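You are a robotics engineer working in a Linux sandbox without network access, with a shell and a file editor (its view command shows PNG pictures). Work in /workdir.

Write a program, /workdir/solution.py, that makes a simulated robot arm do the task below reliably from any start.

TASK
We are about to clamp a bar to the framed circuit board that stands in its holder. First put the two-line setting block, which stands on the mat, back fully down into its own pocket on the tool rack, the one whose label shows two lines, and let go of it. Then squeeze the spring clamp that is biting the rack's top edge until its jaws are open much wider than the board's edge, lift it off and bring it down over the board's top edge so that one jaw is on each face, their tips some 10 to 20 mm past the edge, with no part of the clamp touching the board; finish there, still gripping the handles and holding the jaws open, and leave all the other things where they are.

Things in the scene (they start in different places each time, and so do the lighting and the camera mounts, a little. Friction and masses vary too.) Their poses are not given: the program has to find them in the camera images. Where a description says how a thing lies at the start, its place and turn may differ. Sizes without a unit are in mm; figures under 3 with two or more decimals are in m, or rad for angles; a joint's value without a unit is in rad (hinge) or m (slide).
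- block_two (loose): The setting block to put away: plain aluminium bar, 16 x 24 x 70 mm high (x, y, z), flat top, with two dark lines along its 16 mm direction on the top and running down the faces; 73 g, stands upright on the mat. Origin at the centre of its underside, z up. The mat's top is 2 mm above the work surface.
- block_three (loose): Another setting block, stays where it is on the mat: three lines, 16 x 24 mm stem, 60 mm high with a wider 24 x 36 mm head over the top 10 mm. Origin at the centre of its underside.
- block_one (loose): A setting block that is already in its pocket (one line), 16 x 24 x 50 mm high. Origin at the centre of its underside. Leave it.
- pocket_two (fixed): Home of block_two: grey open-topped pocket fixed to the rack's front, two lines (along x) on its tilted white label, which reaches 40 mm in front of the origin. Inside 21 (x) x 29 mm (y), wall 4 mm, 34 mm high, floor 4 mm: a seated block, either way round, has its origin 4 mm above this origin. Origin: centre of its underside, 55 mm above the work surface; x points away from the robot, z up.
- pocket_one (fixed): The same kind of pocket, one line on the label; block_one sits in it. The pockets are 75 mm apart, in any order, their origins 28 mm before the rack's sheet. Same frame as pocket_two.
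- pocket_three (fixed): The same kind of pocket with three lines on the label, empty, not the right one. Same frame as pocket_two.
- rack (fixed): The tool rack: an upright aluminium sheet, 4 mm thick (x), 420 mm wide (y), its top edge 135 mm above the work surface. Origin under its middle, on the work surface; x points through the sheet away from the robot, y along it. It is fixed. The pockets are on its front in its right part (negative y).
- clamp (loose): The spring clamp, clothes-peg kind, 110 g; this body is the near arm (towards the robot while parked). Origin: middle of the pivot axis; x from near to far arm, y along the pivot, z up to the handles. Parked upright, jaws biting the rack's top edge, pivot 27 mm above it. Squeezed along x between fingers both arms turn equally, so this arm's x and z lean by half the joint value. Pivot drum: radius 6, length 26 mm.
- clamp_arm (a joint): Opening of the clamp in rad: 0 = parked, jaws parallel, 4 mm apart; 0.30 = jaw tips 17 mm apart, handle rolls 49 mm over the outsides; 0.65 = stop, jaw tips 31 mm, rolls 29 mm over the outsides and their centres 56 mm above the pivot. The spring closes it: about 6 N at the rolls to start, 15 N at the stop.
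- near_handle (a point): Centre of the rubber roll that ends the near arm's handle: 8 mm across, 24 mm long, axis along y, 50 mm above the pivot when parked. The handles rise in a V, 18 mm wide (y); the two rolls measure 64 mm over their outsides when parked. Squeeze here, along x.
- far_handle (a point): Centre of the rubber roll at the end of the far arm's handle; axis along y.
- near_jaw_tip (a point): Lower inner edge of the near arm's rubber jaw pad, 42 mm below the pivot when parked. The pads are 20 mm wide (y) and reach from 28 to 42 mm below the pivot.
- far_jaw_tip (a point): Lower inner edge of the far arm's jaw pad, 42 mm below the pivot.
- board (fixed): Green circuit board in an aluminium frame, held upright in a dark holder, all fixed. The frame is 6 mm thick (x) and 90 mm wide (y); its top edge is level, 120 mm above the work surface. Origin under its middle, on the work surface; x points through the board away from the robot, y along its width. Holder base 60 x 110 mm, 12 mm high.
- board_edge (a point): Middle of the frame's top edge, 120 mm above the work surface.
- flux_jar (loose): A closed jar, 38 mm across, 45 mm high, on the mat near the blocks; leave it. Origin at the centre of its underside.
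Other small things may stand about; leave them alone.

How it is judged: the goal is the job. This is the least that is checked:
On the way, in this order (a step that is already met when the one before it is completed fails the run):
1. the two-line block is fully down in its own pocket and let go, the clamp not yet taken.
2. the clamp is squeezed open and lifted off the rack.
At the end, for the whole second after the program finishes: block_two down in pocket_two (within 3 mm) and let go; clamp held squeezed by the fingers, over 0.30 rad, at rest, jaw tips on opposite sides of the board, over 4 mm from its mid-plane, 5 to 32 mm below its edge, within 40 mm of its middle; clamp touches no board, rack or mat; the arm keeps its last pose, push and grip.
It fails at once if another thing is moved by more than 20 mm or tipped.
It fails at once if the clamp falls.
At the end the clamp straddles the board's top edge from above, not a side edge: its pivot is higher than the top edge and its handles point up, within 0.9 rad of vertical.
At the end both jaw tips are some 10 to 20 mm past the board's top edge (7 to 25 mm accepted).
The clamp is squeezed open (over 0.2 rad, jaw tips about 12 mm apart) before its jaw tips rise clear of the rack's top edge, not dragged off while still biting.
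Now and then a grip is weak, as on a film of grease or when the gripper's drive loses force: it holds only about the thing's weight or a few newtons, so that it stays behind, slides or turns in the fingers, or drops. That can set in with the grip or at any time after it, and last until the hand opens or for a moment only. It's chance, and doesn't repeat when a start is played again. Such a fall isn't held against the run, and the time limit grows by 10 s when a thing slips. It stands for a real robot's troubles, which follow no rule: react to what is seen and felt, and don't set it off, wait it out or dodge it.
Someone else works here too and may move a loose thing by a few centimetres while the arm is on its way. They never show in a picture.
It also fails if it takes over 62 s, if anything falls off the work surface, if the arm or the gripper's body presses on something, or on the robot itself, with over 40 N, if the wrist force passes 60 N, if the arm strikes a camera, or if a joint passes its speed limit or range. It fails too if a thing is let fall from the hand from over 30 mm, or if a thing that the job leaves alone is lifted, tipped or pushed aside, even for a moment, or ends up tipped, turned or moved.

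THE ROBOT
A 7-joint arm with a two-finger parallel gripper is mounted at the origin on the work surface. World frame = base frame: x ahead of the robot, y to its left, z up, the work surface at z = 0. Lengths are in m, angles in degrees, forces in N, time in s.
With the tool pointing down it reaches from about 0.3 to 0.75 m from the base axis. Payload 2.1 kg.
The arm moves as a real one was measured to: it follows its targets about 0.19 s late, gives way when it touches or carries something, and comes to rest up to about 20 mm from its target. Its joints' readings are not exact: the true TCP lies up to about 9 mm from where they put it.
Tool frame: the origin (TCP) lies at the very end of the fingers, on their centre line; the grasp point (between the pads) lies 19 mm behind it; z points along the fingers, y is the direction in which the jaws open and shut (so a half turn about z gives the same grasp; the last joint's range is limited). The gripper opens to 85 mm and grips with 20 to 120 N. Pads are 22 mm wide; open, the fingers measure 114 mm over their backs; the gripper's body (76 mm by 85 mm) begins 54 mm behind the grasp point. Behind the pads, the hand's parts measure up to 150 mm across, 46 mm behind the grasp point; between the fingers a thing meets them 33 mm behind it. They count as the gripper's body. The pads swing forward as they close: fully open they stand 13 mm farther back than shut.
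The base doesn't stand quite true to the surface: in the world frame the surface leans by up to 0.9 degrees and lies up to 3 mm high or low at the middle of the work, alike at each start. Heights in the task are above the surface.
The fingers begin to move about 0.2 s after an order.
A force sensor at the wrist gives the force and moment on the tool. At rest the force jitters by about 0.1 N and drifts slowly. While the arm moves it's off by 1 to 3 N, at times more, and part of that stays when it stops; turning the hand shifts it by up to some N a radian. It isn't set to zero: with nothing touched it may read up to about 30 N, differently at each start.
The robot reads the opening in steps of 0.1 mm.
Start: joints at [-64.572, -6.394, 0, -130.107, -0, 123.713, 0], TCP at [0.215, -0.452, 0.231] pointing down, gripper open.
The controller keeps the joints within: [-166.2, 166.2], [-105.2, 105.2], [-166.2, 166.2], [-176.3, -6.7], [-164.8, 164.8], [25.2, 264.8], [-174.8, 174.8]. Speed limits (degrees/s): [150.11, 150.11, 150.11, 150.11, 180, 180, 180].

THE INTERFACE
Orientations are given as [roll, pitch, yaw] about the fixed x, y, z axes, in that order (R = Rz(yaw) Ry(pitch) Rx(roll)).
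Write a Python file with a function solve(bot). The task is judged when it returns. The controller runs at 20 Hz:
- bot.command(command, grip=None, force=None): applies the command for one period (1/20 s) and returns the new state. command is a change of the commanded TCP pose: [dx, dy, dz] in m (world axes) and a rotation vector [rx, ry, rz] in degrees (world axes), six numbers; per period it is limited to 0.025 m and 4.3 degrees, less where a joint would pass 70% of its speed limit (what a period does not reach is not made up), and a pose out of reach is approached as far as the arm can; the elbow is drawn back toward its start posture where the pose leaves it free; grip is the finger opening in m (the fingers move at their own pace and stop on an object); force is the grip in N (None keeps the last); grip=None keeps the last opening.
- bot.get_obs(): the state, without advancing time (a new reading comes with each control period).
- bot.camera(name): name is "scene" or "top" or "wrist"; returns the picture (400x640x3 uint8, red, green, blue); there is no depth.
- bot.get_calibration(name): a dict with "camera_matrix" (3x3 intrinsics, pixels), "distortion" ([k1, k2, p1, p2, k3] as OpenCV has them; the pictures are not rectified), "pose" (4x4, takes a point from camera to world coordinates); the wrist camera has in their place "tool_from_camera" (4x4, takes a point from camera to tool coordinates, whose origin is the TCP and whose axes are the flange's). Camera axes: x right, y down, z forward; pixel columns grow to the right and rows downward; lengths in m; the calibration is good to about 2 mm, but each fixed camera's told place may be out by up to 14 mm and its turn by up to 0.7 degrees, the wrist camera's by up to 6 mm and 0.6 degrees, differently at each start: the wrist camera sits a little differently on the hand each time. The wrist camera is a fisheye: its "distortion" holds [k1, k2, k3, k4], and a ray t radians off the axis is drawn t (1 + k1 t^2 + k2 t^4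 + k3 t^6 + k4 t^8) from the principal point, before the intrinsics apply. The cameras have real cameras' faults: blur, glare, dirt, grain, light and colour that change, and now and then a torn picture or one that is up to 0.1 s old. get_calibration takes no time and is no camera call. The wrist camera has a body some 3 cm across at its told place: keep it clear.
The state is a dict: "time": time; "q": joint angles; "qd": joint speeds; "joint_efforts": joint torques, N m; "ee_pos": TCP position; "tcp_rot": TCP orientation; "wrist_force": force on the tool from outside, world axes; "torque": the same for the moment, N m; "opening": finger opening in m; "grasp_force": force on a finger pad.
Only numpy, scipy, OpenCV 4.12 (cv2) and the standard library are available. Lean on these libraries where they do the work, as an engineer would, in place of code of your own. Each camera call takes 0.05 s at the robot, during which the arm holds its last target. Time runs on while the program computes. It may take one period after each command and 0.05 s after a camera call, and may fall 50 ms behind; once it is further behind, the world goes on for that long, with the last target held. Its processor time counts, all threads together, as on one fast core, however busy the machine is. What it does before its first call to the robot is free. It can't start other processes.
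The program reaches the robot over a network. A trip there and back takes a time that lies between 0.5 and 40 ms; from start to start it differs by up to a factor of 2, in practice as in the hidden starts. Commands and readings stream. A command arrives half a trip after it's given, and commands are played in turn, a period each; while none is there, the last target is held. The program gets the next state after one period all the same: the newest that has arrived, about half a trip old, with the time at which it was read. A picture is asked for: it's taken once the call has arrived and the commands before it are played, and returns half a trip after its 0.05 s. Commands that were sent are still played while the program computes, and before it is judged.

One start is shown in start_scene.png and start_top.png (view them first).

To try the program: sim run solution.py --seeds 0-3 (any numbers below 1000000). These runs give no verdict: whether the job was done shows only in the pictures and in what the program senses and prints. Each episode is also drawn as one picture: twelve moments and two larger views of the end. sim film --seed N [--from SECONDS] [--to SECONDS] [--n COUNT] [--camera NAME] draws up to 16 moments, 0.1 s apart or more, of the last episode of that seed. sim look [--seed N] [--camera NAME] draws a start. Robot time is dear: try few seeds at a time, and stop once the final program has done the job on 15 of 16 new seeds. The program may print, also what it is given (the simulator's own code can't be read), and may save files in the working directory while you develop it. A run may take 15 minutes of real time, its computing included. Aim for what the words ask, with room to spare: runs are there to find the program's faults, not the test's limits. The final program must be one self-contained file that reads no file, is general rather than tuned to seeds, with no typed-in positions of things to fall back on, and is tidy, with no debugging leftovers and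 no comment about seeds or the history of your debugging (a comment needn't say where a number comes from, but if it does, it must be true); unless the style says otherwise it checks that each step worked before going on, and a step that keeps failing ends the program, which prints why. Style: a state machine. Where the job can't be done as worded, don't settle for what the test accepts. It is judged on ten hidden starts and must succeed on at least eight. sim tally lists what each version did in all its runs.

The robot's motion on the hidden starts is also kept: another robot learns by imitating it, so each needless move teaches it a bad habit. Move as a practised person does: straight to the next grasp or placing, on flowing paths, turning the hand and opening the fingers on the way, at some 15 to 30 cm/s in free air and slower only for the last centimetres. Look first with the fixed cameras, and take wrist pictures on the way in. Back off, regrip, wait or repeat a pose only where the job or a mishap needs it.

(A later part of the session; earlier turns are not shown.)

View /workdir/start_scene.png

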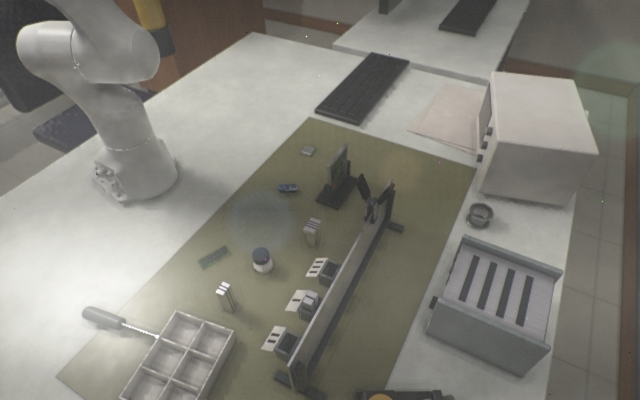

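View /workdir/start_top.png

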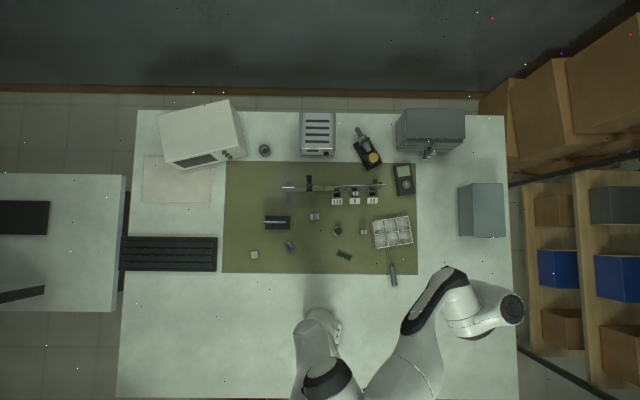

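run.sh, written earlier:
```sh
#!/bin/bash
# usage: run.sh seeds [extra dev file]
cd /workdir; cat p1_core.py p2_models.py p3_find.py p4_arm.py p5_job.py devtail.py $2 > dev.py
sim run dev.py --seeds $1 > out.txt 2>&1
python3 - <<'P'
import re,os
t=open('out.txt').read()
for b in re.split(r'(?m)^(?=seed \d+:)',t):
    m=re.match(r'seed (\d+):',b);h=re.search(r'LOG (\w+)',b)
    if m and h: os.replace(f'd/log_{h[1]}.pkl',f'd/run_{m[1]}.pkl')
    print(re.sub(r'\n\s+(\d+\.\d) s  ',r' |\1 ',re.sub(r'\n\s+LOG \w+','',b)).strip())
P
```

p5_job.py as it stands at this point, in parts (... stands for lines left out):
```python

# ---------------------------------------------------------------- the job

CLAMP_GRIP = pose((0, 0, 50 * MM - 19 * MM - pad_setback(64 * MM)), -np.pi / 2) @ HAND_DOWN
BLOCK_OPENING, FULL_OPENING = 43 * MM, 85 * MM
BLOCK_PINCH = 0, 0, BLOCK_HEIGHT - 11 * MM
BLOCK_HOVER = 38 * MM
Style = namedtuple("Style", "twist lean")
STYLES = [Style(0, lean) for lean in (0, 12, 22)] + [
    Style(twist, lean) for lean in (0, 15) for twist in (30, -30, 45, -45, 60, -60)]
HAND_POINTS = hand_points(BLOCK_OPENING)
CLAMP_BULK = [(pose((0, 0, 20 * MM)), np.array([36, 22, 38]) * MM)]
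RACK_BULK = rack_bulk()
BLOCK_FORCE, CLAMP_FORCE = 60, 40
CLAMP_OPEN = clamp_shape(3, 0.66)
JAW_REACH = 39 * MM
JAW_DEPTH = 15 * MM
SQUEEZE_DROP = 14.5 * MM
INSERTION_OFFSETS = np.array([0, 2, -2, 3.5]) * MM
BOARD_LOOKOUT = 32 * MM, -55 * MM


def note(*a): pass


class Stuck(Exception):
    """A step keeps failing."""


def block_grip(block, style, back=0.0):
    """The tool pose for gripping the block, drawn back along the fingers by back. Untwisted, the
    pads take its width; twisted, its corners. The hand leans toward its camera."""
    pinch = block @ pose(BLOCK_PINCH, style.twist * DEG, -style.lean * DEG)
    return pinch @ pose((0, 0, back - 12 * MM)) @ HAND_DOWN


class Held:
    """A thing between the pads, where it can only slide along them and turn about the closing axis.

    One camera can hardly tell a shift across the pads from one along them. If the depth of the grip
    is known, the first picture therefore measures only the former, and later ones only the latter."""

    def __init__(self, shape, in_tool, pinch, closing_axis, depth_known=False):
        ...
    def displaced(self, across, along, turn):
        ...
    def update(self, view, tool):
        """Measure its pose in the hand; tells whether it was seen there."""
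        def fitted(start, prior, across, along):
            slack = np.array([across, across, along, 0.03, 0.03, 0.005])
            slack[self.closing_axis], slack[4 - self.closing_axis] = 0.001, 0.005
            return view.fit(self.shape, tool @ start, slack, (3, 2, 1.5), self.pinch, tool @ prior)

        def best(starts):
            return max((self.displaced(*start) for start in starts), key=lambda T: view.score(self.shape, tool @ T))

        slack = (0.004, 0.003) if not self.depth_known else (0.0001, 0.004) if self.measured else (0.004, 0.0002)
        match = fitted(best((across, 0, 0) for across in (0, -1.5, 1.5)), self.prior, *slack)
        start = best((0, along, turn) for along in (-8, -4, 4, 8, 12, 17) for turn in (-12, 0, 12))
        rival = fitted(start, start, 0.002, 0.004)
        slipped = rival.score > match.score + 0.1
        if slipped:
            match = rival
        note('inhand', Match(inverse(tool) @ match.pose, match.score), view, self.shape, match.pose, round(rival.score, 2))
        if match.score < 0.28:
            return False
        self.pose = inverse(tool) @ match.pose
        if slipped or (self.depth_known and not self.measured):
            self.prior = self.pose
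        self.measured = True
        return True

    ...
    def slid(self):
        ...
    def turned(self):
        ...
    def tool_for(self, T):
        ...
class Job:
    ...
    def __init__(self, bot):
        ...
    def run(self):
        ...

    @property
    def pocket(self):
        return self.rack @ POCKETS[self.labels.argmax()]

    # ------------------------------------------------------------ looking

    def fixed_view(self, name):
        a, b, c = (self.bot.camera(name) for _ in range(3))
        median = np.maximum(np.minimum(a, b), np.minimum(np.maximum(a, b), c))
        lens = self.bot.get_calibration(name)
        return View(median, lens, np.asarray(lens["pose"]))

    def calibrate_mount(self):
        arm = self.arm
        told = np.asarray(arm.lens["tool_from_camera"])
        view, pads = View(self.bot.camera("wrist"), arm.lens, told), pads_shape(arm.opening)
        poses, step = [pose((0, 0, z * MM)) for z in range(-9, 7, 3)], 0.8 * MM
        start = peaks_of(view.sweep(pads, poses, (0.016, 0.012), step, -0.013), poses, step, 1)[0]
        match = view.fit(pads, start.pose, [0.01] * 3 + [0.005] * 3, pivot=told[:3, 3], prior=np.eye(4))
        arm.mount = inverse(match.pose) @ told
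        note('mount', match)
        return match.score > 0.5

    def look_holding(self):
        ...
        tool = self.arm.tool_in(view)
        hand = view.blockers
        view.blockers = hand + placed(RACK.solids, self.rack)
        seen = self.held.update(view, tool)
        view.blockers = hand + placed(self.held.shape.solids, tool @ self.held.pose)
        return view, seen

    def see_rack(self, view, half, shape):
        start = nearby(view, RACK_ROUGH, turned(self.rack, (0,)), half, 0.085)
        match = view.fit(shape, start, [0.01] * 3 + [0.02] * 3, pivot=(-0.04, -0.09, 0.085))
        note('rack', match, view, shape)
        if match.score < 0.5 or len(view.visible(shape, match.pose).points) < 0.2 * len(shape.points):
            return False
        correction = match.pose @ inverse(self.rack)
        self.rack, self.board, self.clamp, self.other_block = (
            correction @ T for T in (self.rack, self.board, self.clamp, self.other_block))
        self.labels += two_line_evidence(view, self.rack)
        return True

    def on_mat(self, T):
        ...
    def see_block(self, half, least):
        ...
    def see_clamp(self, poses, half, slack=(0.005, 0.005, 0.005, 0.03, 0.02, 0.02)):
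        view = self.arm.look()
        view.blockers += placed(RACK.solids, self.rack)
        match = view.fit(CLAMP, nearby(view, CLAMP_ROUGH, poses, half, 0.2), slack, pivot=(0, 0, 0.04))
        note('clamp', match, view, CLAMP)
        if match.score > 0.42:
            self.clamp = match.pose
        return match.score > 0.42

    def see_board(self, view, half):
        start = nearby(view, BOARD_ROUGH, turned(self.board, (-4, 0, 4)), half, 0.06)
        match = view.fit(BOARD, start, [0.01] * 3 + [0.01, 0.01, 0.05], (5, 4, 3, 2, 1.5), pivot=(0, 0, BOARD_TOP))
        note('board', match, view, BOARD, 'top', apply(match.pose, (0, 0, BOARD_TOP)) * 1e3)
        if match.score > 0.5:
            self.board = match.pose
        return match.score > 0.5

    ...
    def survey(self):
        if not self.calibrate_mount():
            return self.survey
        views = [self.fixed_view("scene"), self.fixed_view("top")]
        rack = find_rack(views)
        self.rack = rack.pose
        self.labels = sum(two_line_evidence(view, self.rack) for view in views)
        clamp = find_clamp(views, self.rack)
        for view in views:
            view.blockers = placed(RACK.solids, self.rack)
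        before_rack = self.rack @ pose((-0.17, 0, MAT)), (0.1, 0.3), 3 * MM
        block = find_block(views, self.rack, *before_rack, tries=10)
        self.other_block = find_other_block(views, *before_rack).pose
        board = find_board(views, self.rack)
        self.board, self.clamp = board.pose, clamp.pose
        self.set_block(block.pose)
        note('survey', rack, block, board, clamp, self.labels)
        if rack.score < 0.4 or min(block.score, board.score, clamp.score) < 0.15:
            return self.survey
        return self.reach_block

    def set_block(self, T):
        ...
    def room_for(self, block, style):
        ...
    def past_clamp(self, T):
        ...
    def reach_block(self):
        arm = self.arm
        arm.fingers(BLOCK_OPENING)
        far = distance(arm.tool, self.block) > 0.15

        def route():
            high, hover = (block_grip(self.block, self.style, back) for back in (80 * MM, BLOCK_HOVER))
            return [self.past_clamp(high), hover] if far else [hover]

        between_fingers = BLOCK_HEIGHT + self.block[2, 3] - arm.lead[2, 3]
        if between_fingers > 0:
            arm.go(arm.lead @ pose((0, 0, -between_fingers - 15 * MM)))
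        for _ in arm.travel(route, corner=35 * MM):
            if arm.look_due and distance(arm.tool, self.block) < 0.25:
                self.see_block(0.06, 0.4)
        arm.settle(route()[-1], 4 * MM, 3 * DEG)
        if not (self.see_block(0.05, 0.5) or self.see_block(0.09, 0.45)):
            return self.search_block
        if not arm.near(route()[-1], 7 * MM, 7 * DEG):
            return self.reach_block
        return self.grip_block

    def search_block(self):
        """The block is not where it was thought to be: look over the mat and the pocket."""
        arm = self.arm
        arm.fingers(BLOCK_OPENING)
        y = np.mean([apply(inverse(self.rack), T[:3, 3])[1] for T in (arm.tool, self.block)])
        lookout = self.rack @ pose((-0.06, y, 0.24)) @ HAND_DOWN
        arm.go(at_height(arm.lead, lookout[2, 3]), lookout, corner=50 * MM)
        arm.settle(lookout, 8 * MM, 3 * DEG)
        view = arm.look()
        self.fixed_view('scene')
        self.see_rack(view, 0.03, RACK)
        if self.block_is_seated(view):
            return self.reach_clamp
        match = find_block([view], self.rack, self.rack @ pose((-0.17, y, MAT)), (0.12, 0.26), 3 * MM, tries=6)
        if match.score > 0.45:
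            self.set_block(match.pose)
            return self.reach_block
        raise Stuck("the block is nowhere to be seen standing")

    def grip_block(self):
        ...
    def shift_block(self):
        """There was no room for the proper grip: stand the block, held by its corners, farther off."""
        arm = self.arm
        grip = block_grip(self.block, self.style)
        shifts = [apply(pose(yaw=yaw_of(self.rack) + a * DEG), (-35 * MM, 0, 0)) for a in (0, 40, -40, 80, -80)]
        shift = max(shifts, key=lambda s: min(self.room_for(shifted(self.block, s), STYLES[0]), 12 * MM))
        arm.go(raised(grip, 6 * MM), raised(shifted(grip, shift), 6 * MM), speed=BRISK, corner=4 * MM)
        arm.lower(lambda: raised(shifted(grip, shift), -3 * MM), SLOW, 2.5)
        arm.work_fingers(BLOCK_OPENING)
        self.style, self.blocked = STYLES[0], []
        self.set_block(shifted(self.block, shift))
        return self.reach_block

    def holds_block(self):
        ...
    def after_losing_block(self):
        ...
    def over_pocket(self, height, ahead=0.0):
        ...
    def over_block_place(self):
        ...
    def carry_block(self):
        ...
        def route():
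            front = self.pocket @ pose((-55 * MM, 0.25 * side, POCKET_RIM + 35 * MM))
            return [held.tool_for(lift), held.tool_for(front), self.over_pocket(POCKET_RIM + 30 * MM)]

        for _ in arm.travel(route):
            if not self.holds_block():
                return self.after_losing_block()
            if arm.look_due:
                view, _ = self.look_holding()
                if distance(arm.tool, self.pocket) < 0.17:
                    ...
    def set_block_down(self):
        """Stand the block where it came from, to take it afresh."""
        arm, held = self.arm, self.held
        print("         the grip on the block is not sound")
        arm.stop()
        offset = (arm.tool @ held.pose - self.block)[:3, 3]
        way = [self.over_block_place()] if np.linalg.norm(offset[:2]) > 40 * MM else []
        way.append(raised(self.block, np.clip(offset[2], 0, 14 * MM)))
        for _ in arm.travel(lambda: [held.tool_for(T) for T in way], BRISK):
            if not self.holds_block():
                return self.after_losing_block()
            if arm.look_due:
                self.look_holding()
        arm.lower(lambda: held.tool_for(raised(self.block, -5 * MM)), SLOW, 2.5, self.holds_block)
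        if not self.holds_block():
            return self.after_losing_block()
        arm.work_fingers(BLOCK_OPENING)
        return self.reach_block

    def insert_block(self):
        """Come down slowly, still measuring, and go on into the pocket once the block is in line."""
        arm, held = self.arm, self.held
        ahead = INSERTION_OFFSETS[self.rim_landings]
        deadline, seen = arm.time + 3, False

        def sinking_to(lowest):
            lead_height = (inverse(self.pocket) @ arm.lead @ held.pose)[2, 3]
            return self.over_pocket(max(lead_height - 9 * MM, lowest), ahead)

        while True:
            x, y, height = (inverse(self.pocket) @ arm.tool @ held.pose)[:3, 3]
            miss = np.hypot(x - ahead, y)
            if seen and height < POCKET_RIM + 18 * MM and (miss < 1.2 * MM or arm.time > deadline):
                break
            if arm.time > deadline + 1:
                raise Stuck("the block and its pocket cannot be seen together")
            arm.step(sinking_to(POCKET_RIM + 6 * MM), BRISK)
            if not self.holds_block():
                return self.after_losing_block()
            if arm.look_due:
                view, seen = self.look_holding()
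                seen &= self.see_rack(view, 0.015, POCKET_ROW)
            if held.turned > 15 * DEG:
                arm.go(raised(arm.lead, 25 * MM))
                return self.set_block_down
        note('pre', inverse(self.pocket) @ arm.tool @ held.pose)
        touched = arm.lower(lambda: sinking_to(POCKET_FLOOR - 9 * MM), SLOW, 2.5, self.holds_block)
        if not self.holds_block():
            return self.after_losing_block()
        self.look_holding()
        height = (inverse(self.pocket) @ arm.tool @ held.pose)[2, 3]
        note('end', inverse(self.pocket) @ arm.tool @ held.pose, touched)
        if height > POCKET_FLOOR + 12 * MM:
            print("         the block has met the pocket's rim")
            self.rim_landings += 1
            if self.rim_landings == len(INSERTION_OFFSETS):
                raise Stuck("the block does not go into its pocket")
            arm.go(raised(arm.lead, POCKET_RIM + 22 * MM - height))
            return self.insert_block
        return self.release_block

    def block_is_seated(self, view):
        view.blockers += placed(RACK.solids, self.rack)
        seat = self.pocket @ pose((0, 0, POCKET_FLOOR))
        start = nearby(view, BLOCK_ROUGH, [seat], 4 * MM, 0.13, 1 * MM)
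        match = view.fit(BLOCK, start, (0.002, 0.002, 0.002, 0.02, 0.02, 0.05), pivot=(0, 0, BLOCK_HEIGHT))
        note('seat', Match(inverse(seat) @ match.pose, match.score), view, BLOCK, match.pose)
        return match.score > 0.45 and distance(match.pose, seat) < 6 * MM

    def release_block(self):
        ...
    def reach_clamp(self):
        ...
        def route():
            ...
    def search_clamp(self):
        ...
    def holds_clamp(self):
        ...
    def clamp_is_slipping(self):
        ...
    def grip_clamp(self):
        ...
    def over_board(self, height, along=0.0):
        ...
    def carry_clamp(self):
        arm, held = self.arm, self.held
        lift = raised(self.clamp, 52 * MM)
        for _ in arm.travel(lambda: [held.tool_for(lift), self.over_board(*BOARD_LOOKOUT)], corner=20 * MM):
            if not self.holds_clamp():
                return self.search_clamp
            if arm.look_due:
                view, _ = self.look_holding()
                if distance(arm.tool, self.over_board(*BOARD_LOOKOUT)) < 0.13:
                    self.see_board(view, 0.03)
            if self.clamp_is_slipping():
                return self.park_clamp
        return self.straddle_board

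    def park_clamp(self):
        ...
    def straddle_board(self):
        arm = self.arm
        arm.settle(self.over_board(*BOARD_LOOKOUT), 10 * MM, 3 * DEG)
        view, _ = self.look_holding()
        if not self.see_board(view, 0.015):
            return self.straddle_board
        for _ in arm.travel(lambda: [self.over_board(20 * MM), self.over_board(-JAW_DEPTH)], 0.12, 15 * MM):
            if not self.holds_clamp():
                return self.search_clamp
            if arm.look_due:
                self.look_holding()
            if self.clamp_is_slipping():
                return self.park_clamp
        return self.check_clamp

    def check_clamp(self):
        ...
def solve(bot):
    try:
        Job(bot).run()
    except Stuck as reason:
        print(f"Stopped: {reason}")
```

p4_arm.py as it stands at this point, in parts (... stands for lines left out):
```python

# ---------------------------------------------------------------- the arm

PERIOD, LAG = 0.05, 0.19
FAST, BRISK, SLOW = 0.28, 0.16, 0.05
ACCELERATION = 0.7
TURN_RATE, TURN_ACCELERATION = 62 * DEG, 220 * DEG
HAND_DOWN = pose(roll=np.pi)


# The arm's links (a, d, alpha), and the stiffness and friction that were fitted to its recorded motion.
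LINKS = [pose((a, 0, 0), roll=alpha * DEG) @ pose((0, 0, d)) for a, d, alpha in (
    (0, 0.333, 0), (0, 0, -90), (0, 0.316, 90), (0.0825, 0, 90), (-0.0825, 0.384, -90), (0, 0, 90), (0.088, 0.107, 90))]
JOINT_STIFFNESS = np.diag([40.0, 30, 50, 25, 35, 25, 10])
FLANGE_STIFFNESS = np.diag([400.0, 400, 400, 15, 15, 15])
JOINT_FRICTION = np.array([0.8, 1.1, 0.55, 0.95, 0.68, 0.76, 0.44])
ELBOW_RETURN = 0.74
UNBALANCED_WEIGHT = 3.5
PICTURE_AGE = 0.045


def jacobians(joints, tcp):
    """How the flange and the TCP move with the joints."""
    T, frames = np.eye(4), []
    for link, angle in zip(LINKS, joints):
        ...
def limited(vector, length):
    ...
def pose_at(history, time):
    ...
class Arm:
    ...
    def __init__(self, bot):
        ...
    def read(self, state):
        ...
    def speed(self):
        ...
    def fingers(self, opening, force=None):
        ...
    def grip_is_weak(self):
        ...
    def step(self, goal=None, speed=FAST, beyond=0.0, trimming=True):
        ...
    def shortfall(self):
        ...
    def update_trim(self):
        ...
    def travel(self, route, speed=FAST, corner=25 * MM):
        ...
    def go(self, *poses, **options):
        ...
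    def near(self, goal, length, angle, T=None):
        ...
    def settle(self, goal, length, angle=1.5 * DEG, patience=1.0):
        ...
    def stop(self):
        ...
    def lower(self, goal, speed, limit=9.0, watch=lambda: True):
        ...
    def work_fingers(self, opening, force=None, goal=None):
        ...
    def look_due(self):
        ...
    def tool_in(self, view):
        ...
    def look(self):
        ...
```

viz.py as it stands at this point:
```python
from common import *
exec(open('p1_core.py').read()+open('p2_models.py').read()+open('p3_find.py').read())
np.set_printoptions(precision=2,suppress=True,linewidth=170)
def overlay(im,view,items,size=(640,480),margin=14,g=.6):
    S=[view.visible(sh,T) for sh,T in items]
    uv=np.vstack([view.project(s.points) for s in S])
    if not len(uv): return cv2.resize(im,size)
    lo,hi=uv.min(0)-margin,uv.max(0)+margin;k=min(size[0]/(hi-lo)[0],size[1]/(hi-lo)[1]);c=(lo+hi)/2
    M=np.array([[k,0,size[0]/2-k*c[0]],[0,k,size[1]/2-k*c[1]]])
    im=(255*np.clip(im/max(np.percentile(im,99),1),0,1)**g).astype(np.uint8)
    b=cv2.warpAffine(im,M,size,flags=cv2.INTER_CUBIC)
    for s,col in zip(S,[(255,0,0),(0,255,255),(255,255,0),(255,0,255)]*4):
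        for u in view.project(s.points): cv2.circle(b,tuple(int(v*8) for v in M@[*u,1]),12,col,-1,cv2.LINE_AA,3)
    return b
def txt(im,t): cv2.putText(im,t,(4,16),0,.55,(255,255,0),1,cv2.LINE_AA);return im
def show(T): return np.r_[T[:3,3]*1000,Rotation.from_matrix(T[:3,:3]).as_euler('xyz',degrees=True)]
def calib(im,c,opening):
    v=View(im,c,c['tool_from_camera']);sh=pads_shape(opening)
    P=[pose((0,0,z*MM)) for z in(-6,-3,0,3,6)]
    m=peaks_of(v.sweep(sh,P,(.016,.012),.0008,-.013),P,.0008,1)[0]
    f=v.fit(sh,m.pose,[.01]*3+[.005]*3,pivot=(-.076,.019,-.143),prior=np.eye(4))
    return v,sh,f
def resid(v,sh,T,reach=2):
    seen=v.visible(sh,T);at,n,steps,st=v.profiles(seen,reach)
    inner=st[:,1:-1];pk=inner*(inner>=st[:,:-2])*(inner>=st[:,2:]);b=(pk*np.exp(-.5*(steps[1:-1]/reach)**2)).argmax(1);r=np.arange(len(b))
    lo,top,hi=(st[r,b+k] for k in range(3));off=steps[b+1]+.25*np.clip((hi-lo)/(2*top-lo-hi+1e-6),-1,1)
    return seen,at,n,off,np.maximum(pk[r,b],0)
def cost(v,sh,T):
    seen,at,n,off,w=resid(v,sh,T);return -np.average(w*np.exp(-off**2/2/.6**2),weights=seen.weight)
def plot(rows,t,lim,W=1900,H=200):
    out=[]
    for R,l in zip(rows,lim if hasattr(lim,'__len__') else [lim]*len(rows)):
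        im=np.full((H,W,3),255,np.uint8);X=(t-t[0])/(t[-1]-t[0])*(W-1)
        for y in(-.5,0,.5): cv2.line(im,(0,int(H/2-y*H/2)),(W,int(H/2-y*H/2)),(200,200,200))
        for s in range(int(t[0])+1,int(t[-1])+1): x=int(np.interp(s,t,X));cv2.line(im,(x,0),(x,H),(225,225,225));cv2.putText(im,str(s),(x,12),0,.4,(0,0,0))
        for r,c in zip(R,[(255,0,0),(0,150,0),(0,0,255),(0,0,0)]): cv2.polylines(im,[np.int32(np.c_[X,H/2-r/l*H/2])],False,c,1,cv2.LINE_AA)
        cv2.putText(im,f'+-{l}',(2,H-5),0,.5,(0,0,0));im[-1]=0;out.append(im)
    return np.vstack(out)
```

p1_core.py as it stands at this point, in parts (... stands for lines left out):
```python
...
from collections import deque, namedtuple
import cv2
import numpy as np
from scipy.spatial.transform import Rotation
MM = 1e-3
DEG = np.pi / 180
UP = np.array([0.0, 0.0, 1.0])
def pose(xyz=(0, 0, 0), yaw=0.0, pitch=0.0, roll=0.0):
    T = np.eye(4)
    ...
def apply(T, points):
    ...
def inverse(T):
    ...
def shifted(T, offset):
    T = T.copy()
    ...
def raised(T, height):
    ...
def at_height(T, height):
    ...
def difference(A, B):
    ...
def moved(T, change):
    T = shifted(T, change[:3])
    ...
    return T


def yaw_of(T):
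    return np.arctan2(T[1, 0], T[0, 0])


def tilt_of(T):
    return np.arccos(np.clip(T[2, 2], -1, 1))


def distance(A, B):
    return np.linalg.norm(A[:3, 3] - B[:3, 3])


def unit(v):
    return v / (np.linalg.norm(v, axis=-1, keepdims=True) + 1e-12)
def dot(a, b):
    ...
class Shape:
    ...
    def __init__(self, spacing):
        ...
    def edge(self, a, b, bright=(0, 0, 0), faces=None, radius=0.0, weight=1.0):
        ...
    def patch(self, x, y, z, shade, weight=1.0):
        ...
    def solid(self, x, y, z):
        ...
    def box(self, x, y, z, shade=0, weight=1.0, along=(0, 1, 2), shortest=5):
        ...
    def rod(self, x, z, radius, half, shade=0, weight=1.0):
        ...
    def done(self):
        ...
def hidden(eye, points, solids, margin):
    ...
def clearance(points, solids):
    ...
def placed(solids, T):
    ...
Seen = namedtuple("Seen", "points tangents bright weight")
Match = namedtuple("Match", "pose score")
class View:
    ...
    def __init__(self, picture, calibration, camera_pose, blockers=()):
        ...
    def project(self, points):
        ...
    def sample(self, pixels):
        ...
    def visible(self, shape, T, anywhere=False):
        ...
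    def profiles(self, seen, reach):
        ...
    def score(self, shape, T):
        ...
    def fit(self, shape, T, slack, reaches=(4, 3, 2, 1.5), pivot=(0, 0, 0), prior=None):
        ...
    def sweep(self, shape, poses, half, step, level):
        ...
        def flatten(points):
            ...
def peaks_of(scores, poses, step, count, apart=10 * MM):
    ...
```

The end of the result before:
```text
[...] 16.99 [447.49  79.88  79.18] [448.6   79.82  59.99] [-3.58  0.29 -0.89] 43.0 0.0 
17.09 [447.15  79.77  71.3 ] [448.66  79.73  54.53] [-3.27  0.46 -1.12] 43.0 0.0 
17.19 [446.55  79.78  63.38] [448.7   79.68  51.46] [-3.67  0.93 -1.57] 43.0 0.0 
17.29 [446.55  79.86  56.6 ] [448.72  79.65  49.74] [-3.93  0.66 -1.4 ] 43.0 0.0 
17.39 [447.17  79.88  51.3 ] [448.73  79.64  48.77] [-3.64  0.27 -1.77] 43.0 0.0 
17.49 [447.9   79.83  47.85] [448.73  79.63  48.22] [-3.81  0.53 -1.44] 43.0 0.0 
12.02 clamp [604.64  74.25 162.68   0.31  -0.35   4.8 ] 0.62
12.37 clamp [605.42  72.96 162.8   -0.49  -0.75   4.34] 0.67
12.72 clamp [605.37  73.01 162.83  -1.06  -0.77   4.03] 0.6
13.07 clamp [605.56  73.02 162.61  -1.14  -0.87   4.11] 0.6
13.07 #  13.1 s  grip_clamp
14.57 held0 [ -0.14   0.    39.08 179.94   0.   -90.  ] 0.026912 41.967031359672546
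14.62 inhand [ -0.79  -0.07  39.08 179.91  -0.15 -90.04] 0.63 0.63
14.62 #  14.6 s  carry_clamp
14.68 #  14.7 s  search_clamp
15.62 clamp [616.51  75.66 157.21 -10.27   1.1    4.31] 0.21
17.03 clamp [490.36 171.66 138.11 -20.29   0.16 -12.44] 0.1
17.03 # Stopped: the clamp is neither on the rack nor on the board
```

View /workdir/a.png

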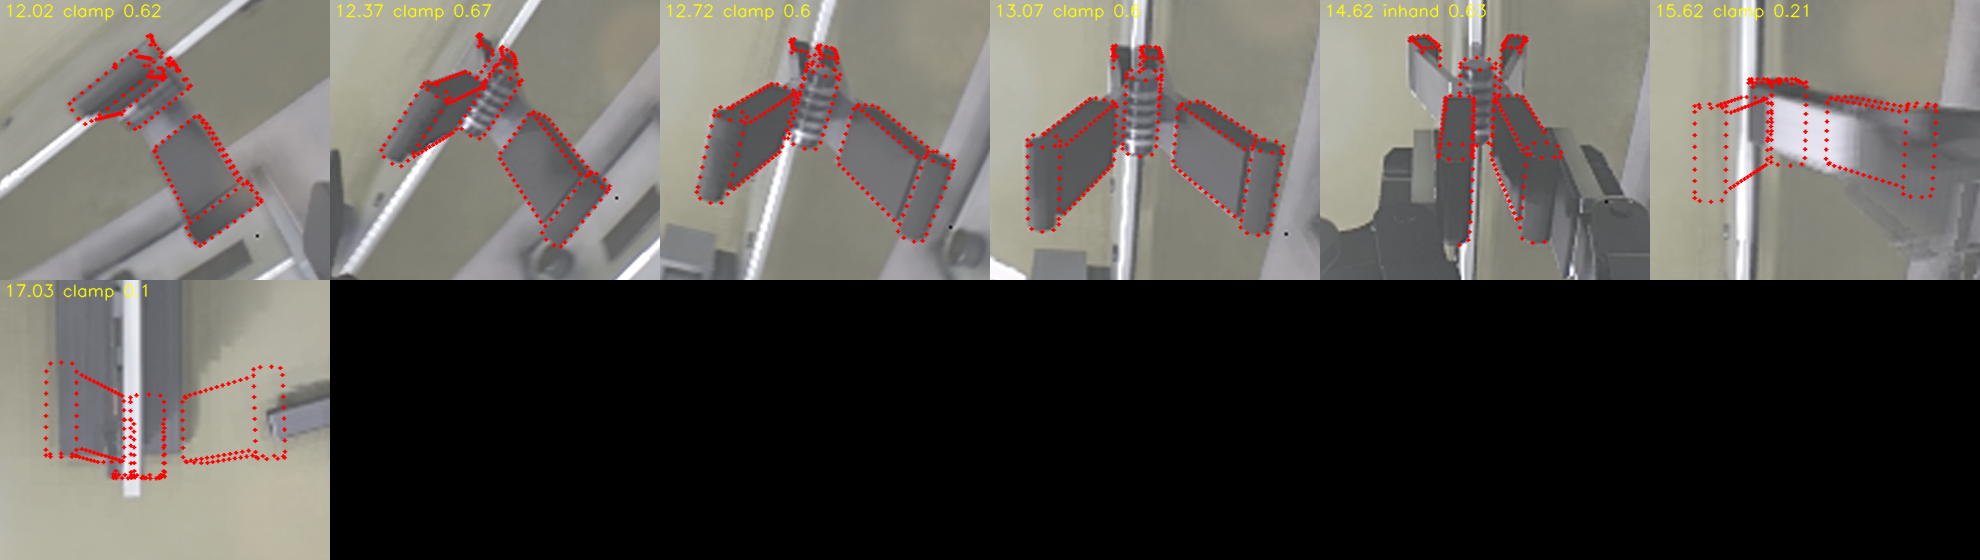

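```bash
cd /workdir; cat > t14.py <<'E'
from viz import *
for s in range(49):
    L=pickle.load(open(f'd/run_{s}.pkl','rb'));F=0;t0=None;firm=False;ev=[]
    for o,(l,tr,k) in zip(L['obs'],L['ticks']):
        if k.get('grip') is not None:
            if k['grip']==0: F=k['force'];t0=o['time'];z0=o['ee_pos'][2]
            else: F=0
        if F and o['time']>t0+.5 and 0<o['grasp_force']<.5*F and o['opening']<.034: ev.append((F,round(t0,1),round(o['time']-t0,2),round(o['grasp_force']),round((o['ee_pos'][2]-z0)*1e3),round(o['opening']*1e3,1)))
    for g in sorted({e[1] for e in ev}):
        e=[x for x in ev if x[1]==g];print(s,e[0],e[-1],len(e))
E
python3 t14.py
```

```text
4 (60, 6.3, 0.61, 14, -1, 23.8) (60, 6.3, 1.01, 7, 29, 23.3) 8
5 (60, 5.5, 0.6, 25, 4, 23.5) (60, 5.5, 4.71, 16, 60, 23.8) 76
18 (60, 5.6, 2.01, 19, 131, 23.7) (60, 5.6, 5.58, 11, 56, 23.9) 61
22 (60, 5.3, 0.61, 25, 2, 23.5) (60, 5.3, 1.41, 23, 2, 23.7) 17
25 (60, 4.6, 1.11, 12, 64, 23.8) (60, 4.6, 1.16, 8, 74, 23.9) 2
33 (60, 5.6, 0.55, 29, 2, 23.4) (60, 5.6, 1.2, 15, 1, 23.7) 14
39 (60, 5.6, 0.6, 23, 2, 23.5) (60, 5.6, 2.61, 20, 1, 23.7) 37
42 (60, 5.6, 3.06, 25, 117, 23.5) (60, 5.6, 3.16, 6, 115, 23.9) 3
47 (60, 6.4, 0.64, 12, 3, 23.8) (60, 6.4, 1.44, 12, 0, 23.8) 16
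48 (60, 10.3, 0.61, 19, 2, 23.7) (60, 10.3, 1.16, 15, 5, 23.7) 11
48 (60, 14.4, 0.56, 29, 2, 23.4) (60, 14.4, 0.91, 19, 14, 23.7) 8
```

```bash
cd /workdir; python3 - <<'E'
def sub(f,*pairs):
    s=open(f).read()
    for a,b in pairs:
        assert s.count(a)==1,(f,a,s.count(a))
        s=s.replace(a,b)
    open(f,'w').write(s)
s=open('p5_job.py').read()
head=s[s.index('CLAMP_GRIP = '):s.index('def note(')]
sub('p5_job.py',
(head,'''BLOCK_FORCE, CLAMP_FORCE = 60, 40
BLOCK_OPENING, FULL_OPENING = 43 * MM, 85 * MM
BLOCK_PINCH = 0, 0, BLOCK_HEIGHT - 11 * MM
BLOCK_HOVER = 38 * MM
INSERTION_OFFSETS = np.array([0, 2, -2, 3.5]) * MM  # along the pocket's x, one for each attempt

# Ways to grip the block, best first; the angles are in degrees (see block_grip).
Style = namedtuple("Style", "twist lean")
STYLES = ([Style(0, lean) for lean in (0, 12, 22)]
          + [Style(twist, lean) for lean in (0, 15) for twist in (30, -30, 45, -45, 60, -60)])
HAND_POINTS = hand_points(BLOCK_OPENING)
RACK_BULK = rack_bulk()
CLAMP_BULK = [(pose((0, 0, 20 * MM)), np.array([36, 22, 38]) * MM)]

# The tool pose, in the parked clamp's frame, that has the middle of the pads on the handle rolls.
CLAMP_GRIP = pose((0, 0, 50 * MM - 19 * MM - pad_setback(64 * MM)), -np.pi / 2) @ HAND_DOWN
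CLAMP_OPEN = clamp_shape(3, 0.66)
SQUEEZE_DROP = 14.5 * MM  # how far the pivot sinks as the fingers squeeze the handles
JAW_REACH = 39 * MM  # from the pivot down to the tips of the open jaws
JAW_DEPTH = 15 * MM  # how far past the board's edge the tips are to end
BOARD_LOOKOUT = 32 * MM, -55 * MM  # tips over and along the board's edge, where the camera sees the board


'''),
('turned(self.rack, (0,))','[self.rack]'),
('''        block = find_block(views, self.rack, *before_rack, tries=10)
        self.other_block = find_other_block(views, *before_rack).pose
''','''        self.other_block = find_other_block(views, *before_rack).pose
        block = find_block(views, self.rack, *before_rack, tries=20, avoid=self.other_block)
'''),
('if rack.score < 0.4 or','if rack.score < 0.35 or'),
('self.see_block(0.05, 0.5) or self.see_block(0.09, 0.45)','self.see_block(0.05, 0.45) or self.see_block(0.09, 0.42)'),
("        self.fixed_view('scene')\n",""),
('''        if match.score > 0.45:
            self.set_block''','''        if match.score > 0.42:
            self.set_block'''),
('''        if match.score > 0.42:
            self.clamp = match.pose
        return match.score > 0.42''','''        seen = match.score > 0.38
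        if seen:
            self.clamp = match.pose
        return seen'''),
('''        if match.score > 0.5:
            self.board = match.pose
        return match.score > 0.5''','''        seen = match.score > 0.45
        if seen:
            self.board = match.pose
        return seen'''),
('if match.score < 0.28:','if match.score < 0.26:'),
('return match.score > 0.45 and distance','return match.score > 0.4 and distance'),
('arm.lower(lambda: held.tool_for(raised(self.block, -5 * MM)), SLOW, 2.5, self.holds_block)',
 'arm.lower(lambda: held.tool_for(raised(self.block, -2 * MM)), SLOW, watch=self.holds_block)'),
('arm.lower(lambda: raised(shifted(grip, shift), -3 * MM), SLOW, 2.5)','arm.lower(lambda: raised(shifted(grip, shift), -2 * MM), SLOW)'),
('touched = arm.lower','arm.lower'),
(', touched)',')'),
('''        for _ in arm.travel(lambda: [self.over_board(20 * MM), self.over_board(-JAW_DEPTH)], 0.12, 15 * MM):
            if not self.holds_clamp():
                return self.search_clamp
''','''        resting = arm.force[2]
        for _ in arm.travel(lambda: [self.over_board(20 * MM), self.over_board(-JAW_DEPTH)], 0.12, 15 * MM):
            if not self.holds_clamp():
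                return self.search_clamp
            if arm.force[2] > resting + 9:
                report("the clamp has met the board")
                arm.stop()
                arm.go(raised(arm.lead, 25 * MM), self.over_board(*BOARD_LOOKOUT), corner=10 * MM)
                return self.straddle_board
'''),
('''        view, _ = self.look_holding()
        note('rel',''','''        self.look_holding()
        note('rel','''),
('''        print(f"Stopped: {reason}")''','''        print(f"Stopped: {reason}")
    else:
        print("Done: the block is in its pocket and the clamp is held open over the board.")'''),
('''def block_grip(''','''def report(mishap):
    print(f"         {mishap}")


def block_grip('''),
('''    def calibrate_mount(self):
''','''    def calibrate_mount(self):
        """Correct the wrist camera's place on the hand by where it sees the pads."""
'''),
('''    def see_rack(self, view, half, shape):
''','''    def see_rack(self, view, half, shape):
        """Measure the rack afresh, and move what was located relative to it along."""
'''),
('''    def fixed_view(self, name):
''','''    def fixed_view(self, name):
        """The median of three pictures, which is proof against a torn one."""
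'''),
)
import re
s=open('p5_job.py').read()
s=re.sub(r'print\("         (.*)"\)',r'report("\1")',s)
open('p5_job.py','w').write(s)
sub('p4_arm.py',('''HAND_DOWN = pose(roll=np.pi)


''','''HAND_DOWN = pose(roll=np.pi)

'''),
('''LINKS = [pose((a, 0, 0), roll=alpha * DEG) @ pose((0, 0, d)) for a, d, alpha in (
    (0, 0.333, 0), (0, 0, -90), (0, 0.316, 90), (0.0825, 0, 90), (-0.0825, 0.384, -90), (0, 0, 90), (0.088, 0.107, 90))]''',
'''LINKS = [pose((a, 0, 0), roll=alpha * DEG) @ pose((0, 0, d)) for a, d, alpha in (
    (0, 0.333, 0), (0, 0, -90), (0, 0.316, 90), (0.0825, 0, 90),
    (-0.0825, 0.384, -90), (0, 0, 90), (0.088, 0.107, 90))]'''),
("# The arm's links (a, d, alpha), and the stiffness and friction that were fitted to its recorded motion.","# A model of the arm: its links (a, d, alpha), how it gives way, and the friction in its joints."),
("ELBOW_RETURN = 0.74\nUNBALANCED_WEIGHT = 3.5\nPICTURE_AGE = 0.045","ELBOW_RETURN = 0.74  # rate at which the controller draws the elbow back\nUNBALANCED_WEIGHT = 3.5  # load at the flange that the controller does not make up for\nPICTURE_AGE = 0.045  # from a wrist picture to the state that is read after it"))
E
cat > f2.py <<'E'

# fault injection: clamp left on the rack at lift-off, then let go on the board
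DONE=set()
_ca=Job.carry_clamp
def carry_clamp(j):
    if 'a' in DONE: return _ca(j)
    DONE.add('a');j.arm.work_fingers(.085);return j.search_clamp
Job.carry_clamp=carry_clamp
_cc=Job.check_clamp
def check_clamp(j):
    if 'b' in DONE: return _cc(j)
    DONE.add('b');j.arm.go(raised(j.arm.lead,-.006),speed=.05);j.arm.work_fingers(.085);return j.search_clamp
Job.check_clamp=check_clamp
E
./run.sh 44; ./run.sh 45 f2.py
```

```text

seed 44: ran (21.27 s, 2.06 s of it while the program computed)
  peaks (forces smoothed over 0.04 s; joint_speed as a share of its limit): {'wrist_N': 7.59, 'joint_speed': 0.5}
  printed: |0.0 survey |0.0 reach_block |5.3 grip_block |6.7 carry_block |9.0 insert_block |11.2 release_block |11.8 reach_clamp |14.1 grip_clamp |15.7 carry_clamp |18.1 straddle_board |19.6 check_clamp
    Done: the block is in its pocket and the clamp is held open over the board.
seed 44 drawn, picture: /workdir/pics/film_72_44.png
1 run

seed 45: ran (35.25 s, 2.32 s of it while the program computed)
  peaks (forces smoothed over 0.04 s; joint_speed as a share of its limit): {'wrist_N': 8.54, 'joint_speed': 0.47}
  printed: |0.0 survey |0.0 reach_block |4.5 grip_block |5.8 carry_block |8.0 insert_block |10.0 release_block |10.5 reach_clamp |12.9 grip_clamp |14.5 carry_clamp |15.3 search_clamp |16.3 reach_clamp |18.9 grip_clamp |20.4 carry_clamp |22.6 straddle_board |24.0 check_clamp |25.0 search_clamp |26.0 reach_clamp |28.7 grip_clamp |30.2 carry_clamp |32.0 straddle_board |33.5 check_clamp
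    Done: the block is in its pocket and the clamp is held open over the board.
seed 45 drawn, picture: /workdir/pics/film_73_45.png
1 run
```

```bash
cd /workdir; cat > build.py <<'E'
import re
s=''.join(open(f).read() for f in('p1_core.py','p2_models.py','p3_find.py','p4_arm.py','p5_job.py'))
s=s.replace('def note(*a): pass\n\n\n','')
s=re.sub(r'(?m)^ +note\(.*\n','',s)
s=re.sub(r'\n{4,}','\n\n\n',s)
open('solution.py','w').write(s)
E
python3 build.py; grep -n "note\|seed" solution.py; awk 'length>120{print FILENAME": "FNR": "length}' solution.py; python3 -m pyflakes solution.py; python3 - <<'E'
import ast,re
s=open('solution.py').read();t=ast.parse(s)
names=[n.name for n in ast.walk(t) if isinstance(n,(ast.FunctionDef,ast.ClassDef))]+[x.id for n in t.body if isinstance(n,ast.Assign) for g in n.targets for x in ast.walk(g) if isinstance(x,ast.Name)]
print([n for n in names if len(re.findall(r'\b'+n+r'\b',s))<2])
for f in ast.walk(t):
    if isinstance(f,ast.FunctionDef):
        st={x.id for x in ast.walk(f) if isinstance(x,ast.Name) and isinstance(x.ctx,ast.Store)}|{a.arg for a in f.args.args};ld={x.id for x in ast.walk(f) if isinstance(x,ast.Name) and isinstance(x.ctx,ast.Load)}
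        if st-ld-{'_','self'}: print(f.name,st-ld)
E
sim run solution.py --seeds 100-107 2>&1 | python3 -c "
import sys,re
print(re.sub(r'\n\s+(\d+\.\d) s  ',r' |\1 ',sys.stdin.read()))"
```

```text
['tilt_of']
seed 100: ran (20.7 s, 1.64 s of it while the program computed)
  peaks (forces smoothed over 0.04 s; joint_speed as a share of its limit): {'wrist_N': 6.54, 'joint_speed': 0.5}
  printed: |0.0 survey |0.0 reach_block |5.0 grip_block |6.3 carry_block |8.7 insert_block |10.9 release_block |11.5 reach_clamp |14.0 grip_clamp |15.5 carry_clamp |17.5 straddle_board |19.1 check_clamp
    Done: the block is in its pocket and the clamp is held open over the board.
seed 101: ran (19.99 s, 1.48 s of it while the program computed)
  peaks (forces smoothed over 0.04 s; joint_speed as a share of its limit): {'wrist_N': 8.25, 'joint_speed': 0.5}
  printed: |0.0 survey |0.0 reach_block |4.2 grip_block |5.6 carry_block |7.6 insert_block |9.5 release_block |10.1 reach_clamp |12.9 grip_clamp |14.5 carry_clamp |16.9 straddle_board |18.4 check_clamp
    Done: the block is in its pocket and the clamp is held open over the board.
seed 102: ran (21.02 s, 1.38 s of it while the program computed)
  peaks (forces smoothed over 0.04 s; joint_speed as a share of its limit): {'wrist_N': 6.42, 'joint_speed': 0.43}; upsets: ['block_two was moved 26 mm at 3.0 s']
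  printed: |0.0 survey |0.0 reach_block |4.6 grip_block |5.9 carry_block |8.0 insert_block |10.9 release_block |11.5 reach_clamp |14.1 grip_clamp |15.6 carry_clamp |17.9 straddle_board |19.5 check_clamp
    Done: the block is in its pocket and the clamp is held open over the board.
seed 103: ran (20.16 s, 1.76 s of it while the program computed)
  peaks (forces smoothed over 0.04 s; joint_speed as a share of its limit): {'wrist_N': 6.81, 'joint_speed': 0.48}; upsets: ['block_two was moved 18 mm at 2.5 s']
  printed: |0.0 survey |0.0 reach_block |4.1 grip_block |5.4 carry_block |7.3 insert_block |9.9 release_block |10.5 reach_clamp |12.9 grip_clamp |14.4 carry_clamp |16.9 straddle_board |18.4 check_clamp
    Done: the block is in its pocket and the clamp is held open over the board.
seed 104: ran (20.47 s, 2.04 s of it while the program computed)
  peaks (forces smoothed over 0.04 s; joint_speed as a share of its limit): {'wrist_N': 7.8, 'joint_speed': 0.47}
  printed: |0.0 survey |0.0 reach_block |4.5 grip_block |5.8 carry_block |8.2 insert_block |10.4 release_block |11.0 reach_clamp |13.4 grip_clamp |15.0 carry_clamp |17.4 straddle_board |18.9 check_clamp
    Done: the block is in its pocket and the clamp is held open over the board.
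seed 105: ran (18.77 s, 1.31 s of it while the program computed)
  peaks (forces smoothed over 0.04 s; joint_speed as a share of its limit): {'wrist_N': 7.34, 'joint_speed': 0.5}; upsets: ['block_two was moved 29 mm at 2.3 s']
  printed: |0.0 survey |0.0 reach_block |3.7 grip_block |5.0 carry_block |6.9 insert_block |8.9 release_block |9.4 reach_clamp |12.0 grip_clamp |13.6 carry_clamp |15.6 straddle_board |17.1 check_clamp
    Done: the block is in its pocket and the clamp is held open over the board.
seed 106: ran (19.77 s, 2.07 s of it while the program computed)
  peaks (forces smoothed over 0.04 s; joint_speed as a share of its limit): {'wrist_N': 8.53, 'joint_speed': 0.5}
  printed: |0.0 survey |0.0 reach_block |4.4 grip_block |5.8 carry_block |7.9 insert_block |9.9 release_block |10.4 reach_clamp |12.8 grip_clamp |14.3 carry_clamp |16.6 straddle_board |18.2 check_clamp
    Done: the block is in its pocket and the clamp is held open over the board.
seed 107: ran (19.13 s, 1.36 s of it while the program computed)
  peaks (forces smoothed over 0.04 s; joint_speed as a share of its limit): {'wrist_N': 7.87, 'joint_speed': 0.48}
  printed: |0.0 survey |0.0 reach_block |4.2 grip_block |5.5 carry_block |7.4 insert_block |9.2 release_block |9.8 reach_clamp |12.2 grip_clamp |13.7 carry_clamp |16.1 straddle_board |17.5 check_clamp
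    Done: the block is in its pocket and the clamp is held open over the board.
seed 100 drawn, picture: /workdir/pics/film_81_100.png
seed 101 drawn, picture: /workdir/pics/film_81_101.png
seed 102 drawn, picture: /workdir/pics/film_81_102.png
seed 103 drawn, picture: /workdir/pics/film_81_103.png
seed 104 drawn, picture: /workdir/pics/film_81_104.png
seed 105 drawn, picture: /workdir/pics/film_81_105.png
seed 106 drawn, picture: /workdir/pics/film_81_106.png
seed 107 drawn, picture: /workdir/pics/film_81_107.png
8 run
```

View /workdir/pics/film_81_102.png

```bash
cd /workdir; python3 - <<'E'
s=open('p1_core.py').read()
s=s.replace('''def tilt_of(T):
    return np.arccos(np.clip(T[2, 2], -1, 1))


''','');open('p1_core.py','w').write(s)
E
cp solution.py sol_a.py; python3 build.py; diff sol_a.py solution.py; sim run solution.py --seeds 108-115 2>&1 | python3 -c "
import sys,re
print(re.sub(r'\n\s+(\d+\.\d) s  ',r' |\1 ',sys.stdin.read()))"
```

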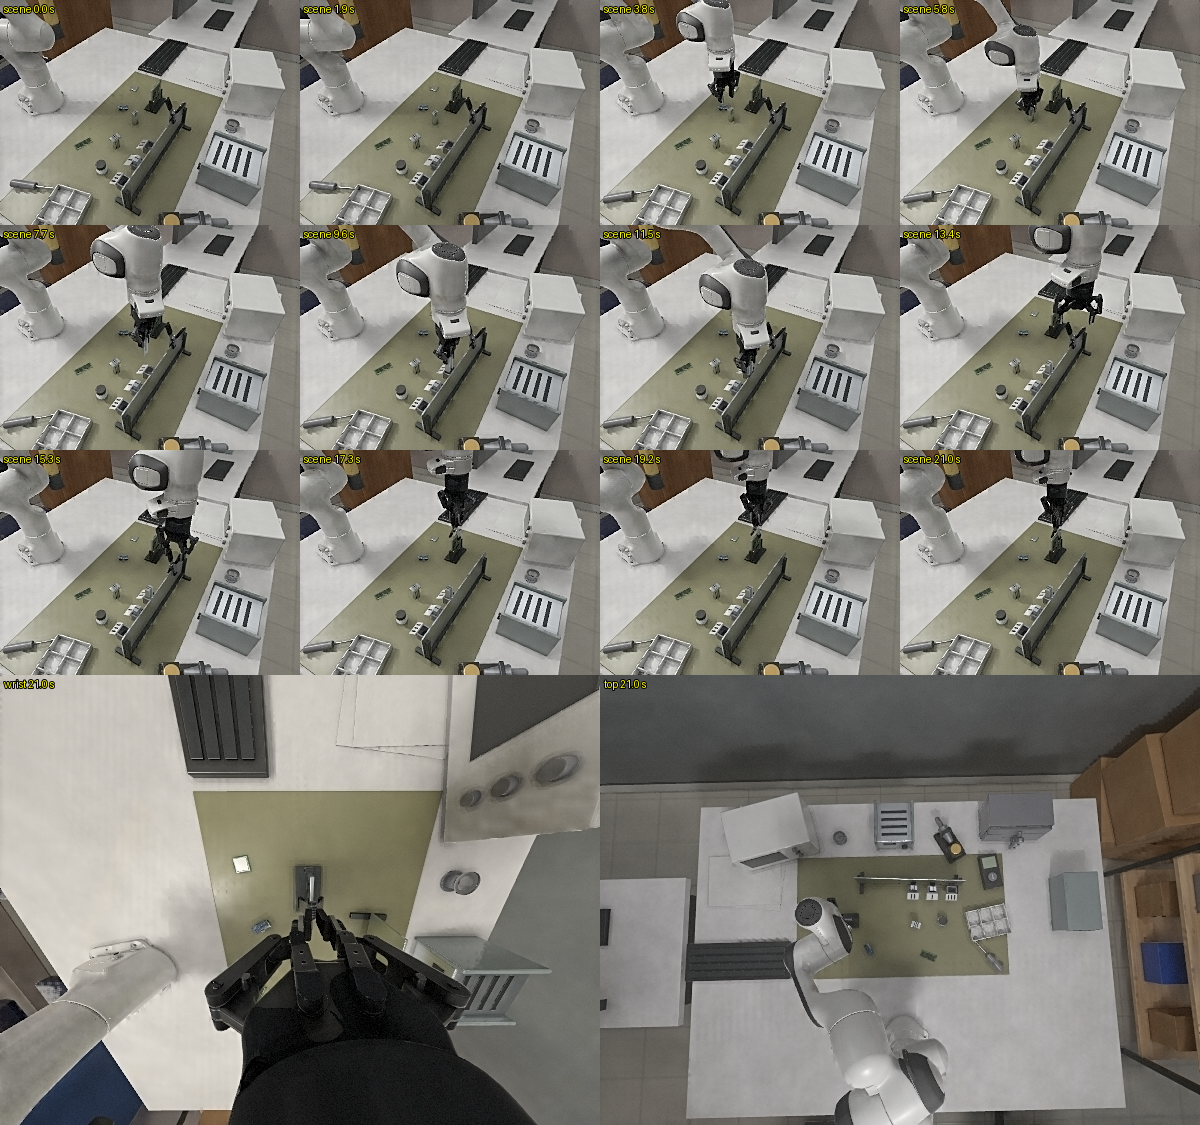

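```text
64,67d63
< def tilt_of(T):
<     return np.arccos(np.clip(T[2, 2], -1, 1))
< 
< 
seed 108: ran (21.07 s, 1.6 s of it while the program computed)
  peaks (forces smoothed over 0.04 s; joint_speed as a share of its limit): {'wrist_N': 6.98, 'joint_speed': 0.5}; upsets: ['block_two was moved 27 mm at 3.0 s']
  printed: |0.0 survey |0.0 reach_block |5.2 grip_block |6.5 carry_block |8.8 insert_block |11.1 release_block |11.7 reach_clamp |14.1 grip_clamp |15.7 carry_clamp |17.8 straddle_board |19.5 check_clamp
    Done: the block is in its pocket and the clamp is held open over the board.
seed 109: ran (19.37 s, 1.84 s of it while the program computed)
  peaks (forces smoothed over 0.04 s; joint_speed as a share of its limit): {'wrist_N': 7.45, 'joint_speed': 0.49}
  printed: |0.0 survey |0.0 reach_block |4.5 grip_block |5.9 carry_block |7.6 insert_block |9.8 release_block |10.4 reach_clamp |12.8 grip_clamp |14.3 carry_clamp |16.4 straddle_board |17.8 check_clamp
    Done: the block is in its pocket and the clamp is held open over the board.
seed 110: ran (20.46 s, 1.5 s of it while the program computed)
  peaks (forces smoothed over 0.04 s; joint_speed as a share of its limit): {'wrist_N': 6.94, 'joint_speed': 0.5}
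  printed: |0.0 survey |0.0 reach_block |4.7 grip_block |6.0 carry_block |8.2 insert_block |10.7 release_block |11.2 reach_clamp |13.6 grip_clamp |15.1 carry_clamp |17.4 straddle_board |18.9 check_clamp
    Done: the block is in its pocket and the clamp is held open over the board.
seed 111: ran (18.87 s, 1.43 s of it while the program computed)
  peaks (forces smoothed over 0.04 s; joint_speed as a share of its limit): {'wrist_N': 8.18, 'joint_speed': 0.49}
  printed: |0.0 survey |0.0 reach_block |4.1 grip_block |5.4 carry_block |7.1 insert_block |9.0 release_block |9.6 reach_clamp |11.9 grip_clamp |13.5 carry_clamp |15.8 straddle_board |17.2 check_clamp
    Done: the block is in its pocket and the clamp is held open over the board.
seed 112: ran (19.46 s, 1.55 s of it while the program computed)
  peaks (forces smoothed over 0.04 s; joint_speed as a share of its limit): {'wrist_N': 6.72, 'joint_speed': 0.46}
  printed: |0.0 survey |0.0 reach_block |4.3 grip_block |5.6 carry_block |7.7 insert_block |9.7 release_block |10.2 reach_clamp |12.7 grip_clamp |14.3 carry_clamp |16.3 straddle_board |17.9 check_clamp
    Done: the block is in its pocket and the clamp is held open over the board.
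seed 113: ran (18.49 s, 1.34 s of it while the program computed)
  peaks (forces smoothed over 0.04 s; joint_speed as a share of its limit): {'wrist_N': 6.9, 'joint_speed': 0.5}
  printed: |0.0 survey |0.0 reach_block |3.7 grip_block |5.0 carry_block |6.7 insert_block |8.7 release_block |9.2 reach_clamp |11.8 grip_clamp |13.3 carry_clamp |15.3 straddle_board |16.9 check_clamp
    Done: the block is in its pocket and the clamp is held open over the board.
seed 114: ran (19.44 s, 1.63 s of it while the program computed)
  peaks (forces smoothed over 0.04 s; joint_speed as a share of its limit): {'wrist_N': 9.59, 'joint_speed': 0.49}
  printed: |0.0 survey |0.0 reach_block |4.3 grip_block |5.6 carry_block |7.7 insert_block |9.6 release_block |10.2 reach_clamp |12.5 grip_clamp |14.1 carry_clamp |16.3 straddle_board |17.9 check_clamp
    Done: the block is in its pocket and the clamp is held open over the board.
seed 115: ran (20.31 s, 1.23 s of it while the program computed)
  peaks (forces smoothed over 0.04 s; joint_speed as a share of its limit): {'wrist_N': 8.69, 'joint_speed': 0.5}
  printed: |0.0 survey |0.0 reach_block |4.6 grip_block |6.0 carry_block |8.4 insert_block |10.7 release_block |11.2 reach_clamp |13.6 grip_clamp |15.1 carry_clamp |17.1 straddle_board |18.6 check_clamp
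    Done: the block is in its pocket and the clamp is held open over the board.
seed 108 drawn, picture: /workdir/pics/film_89_108.png
seed 109 drawn, picture: /workdir/pics/film_89_109.png
seed 110 drawn, picture: /workdir/pics/film_89_110.png
seed 111 drawn, picture: /workdir/pics/film_89_111.png
seed 112 drawn, picture: /workdir/pics/film_89_112.png
seed 113 drawn, picture: /workdir/pics/film_89_113.png
seed 114 drawn, picture: /workdir/pics/film_89_114.png
seed 115 drawn, picture: /workdir/pics/film_89_115.png
8 run
```

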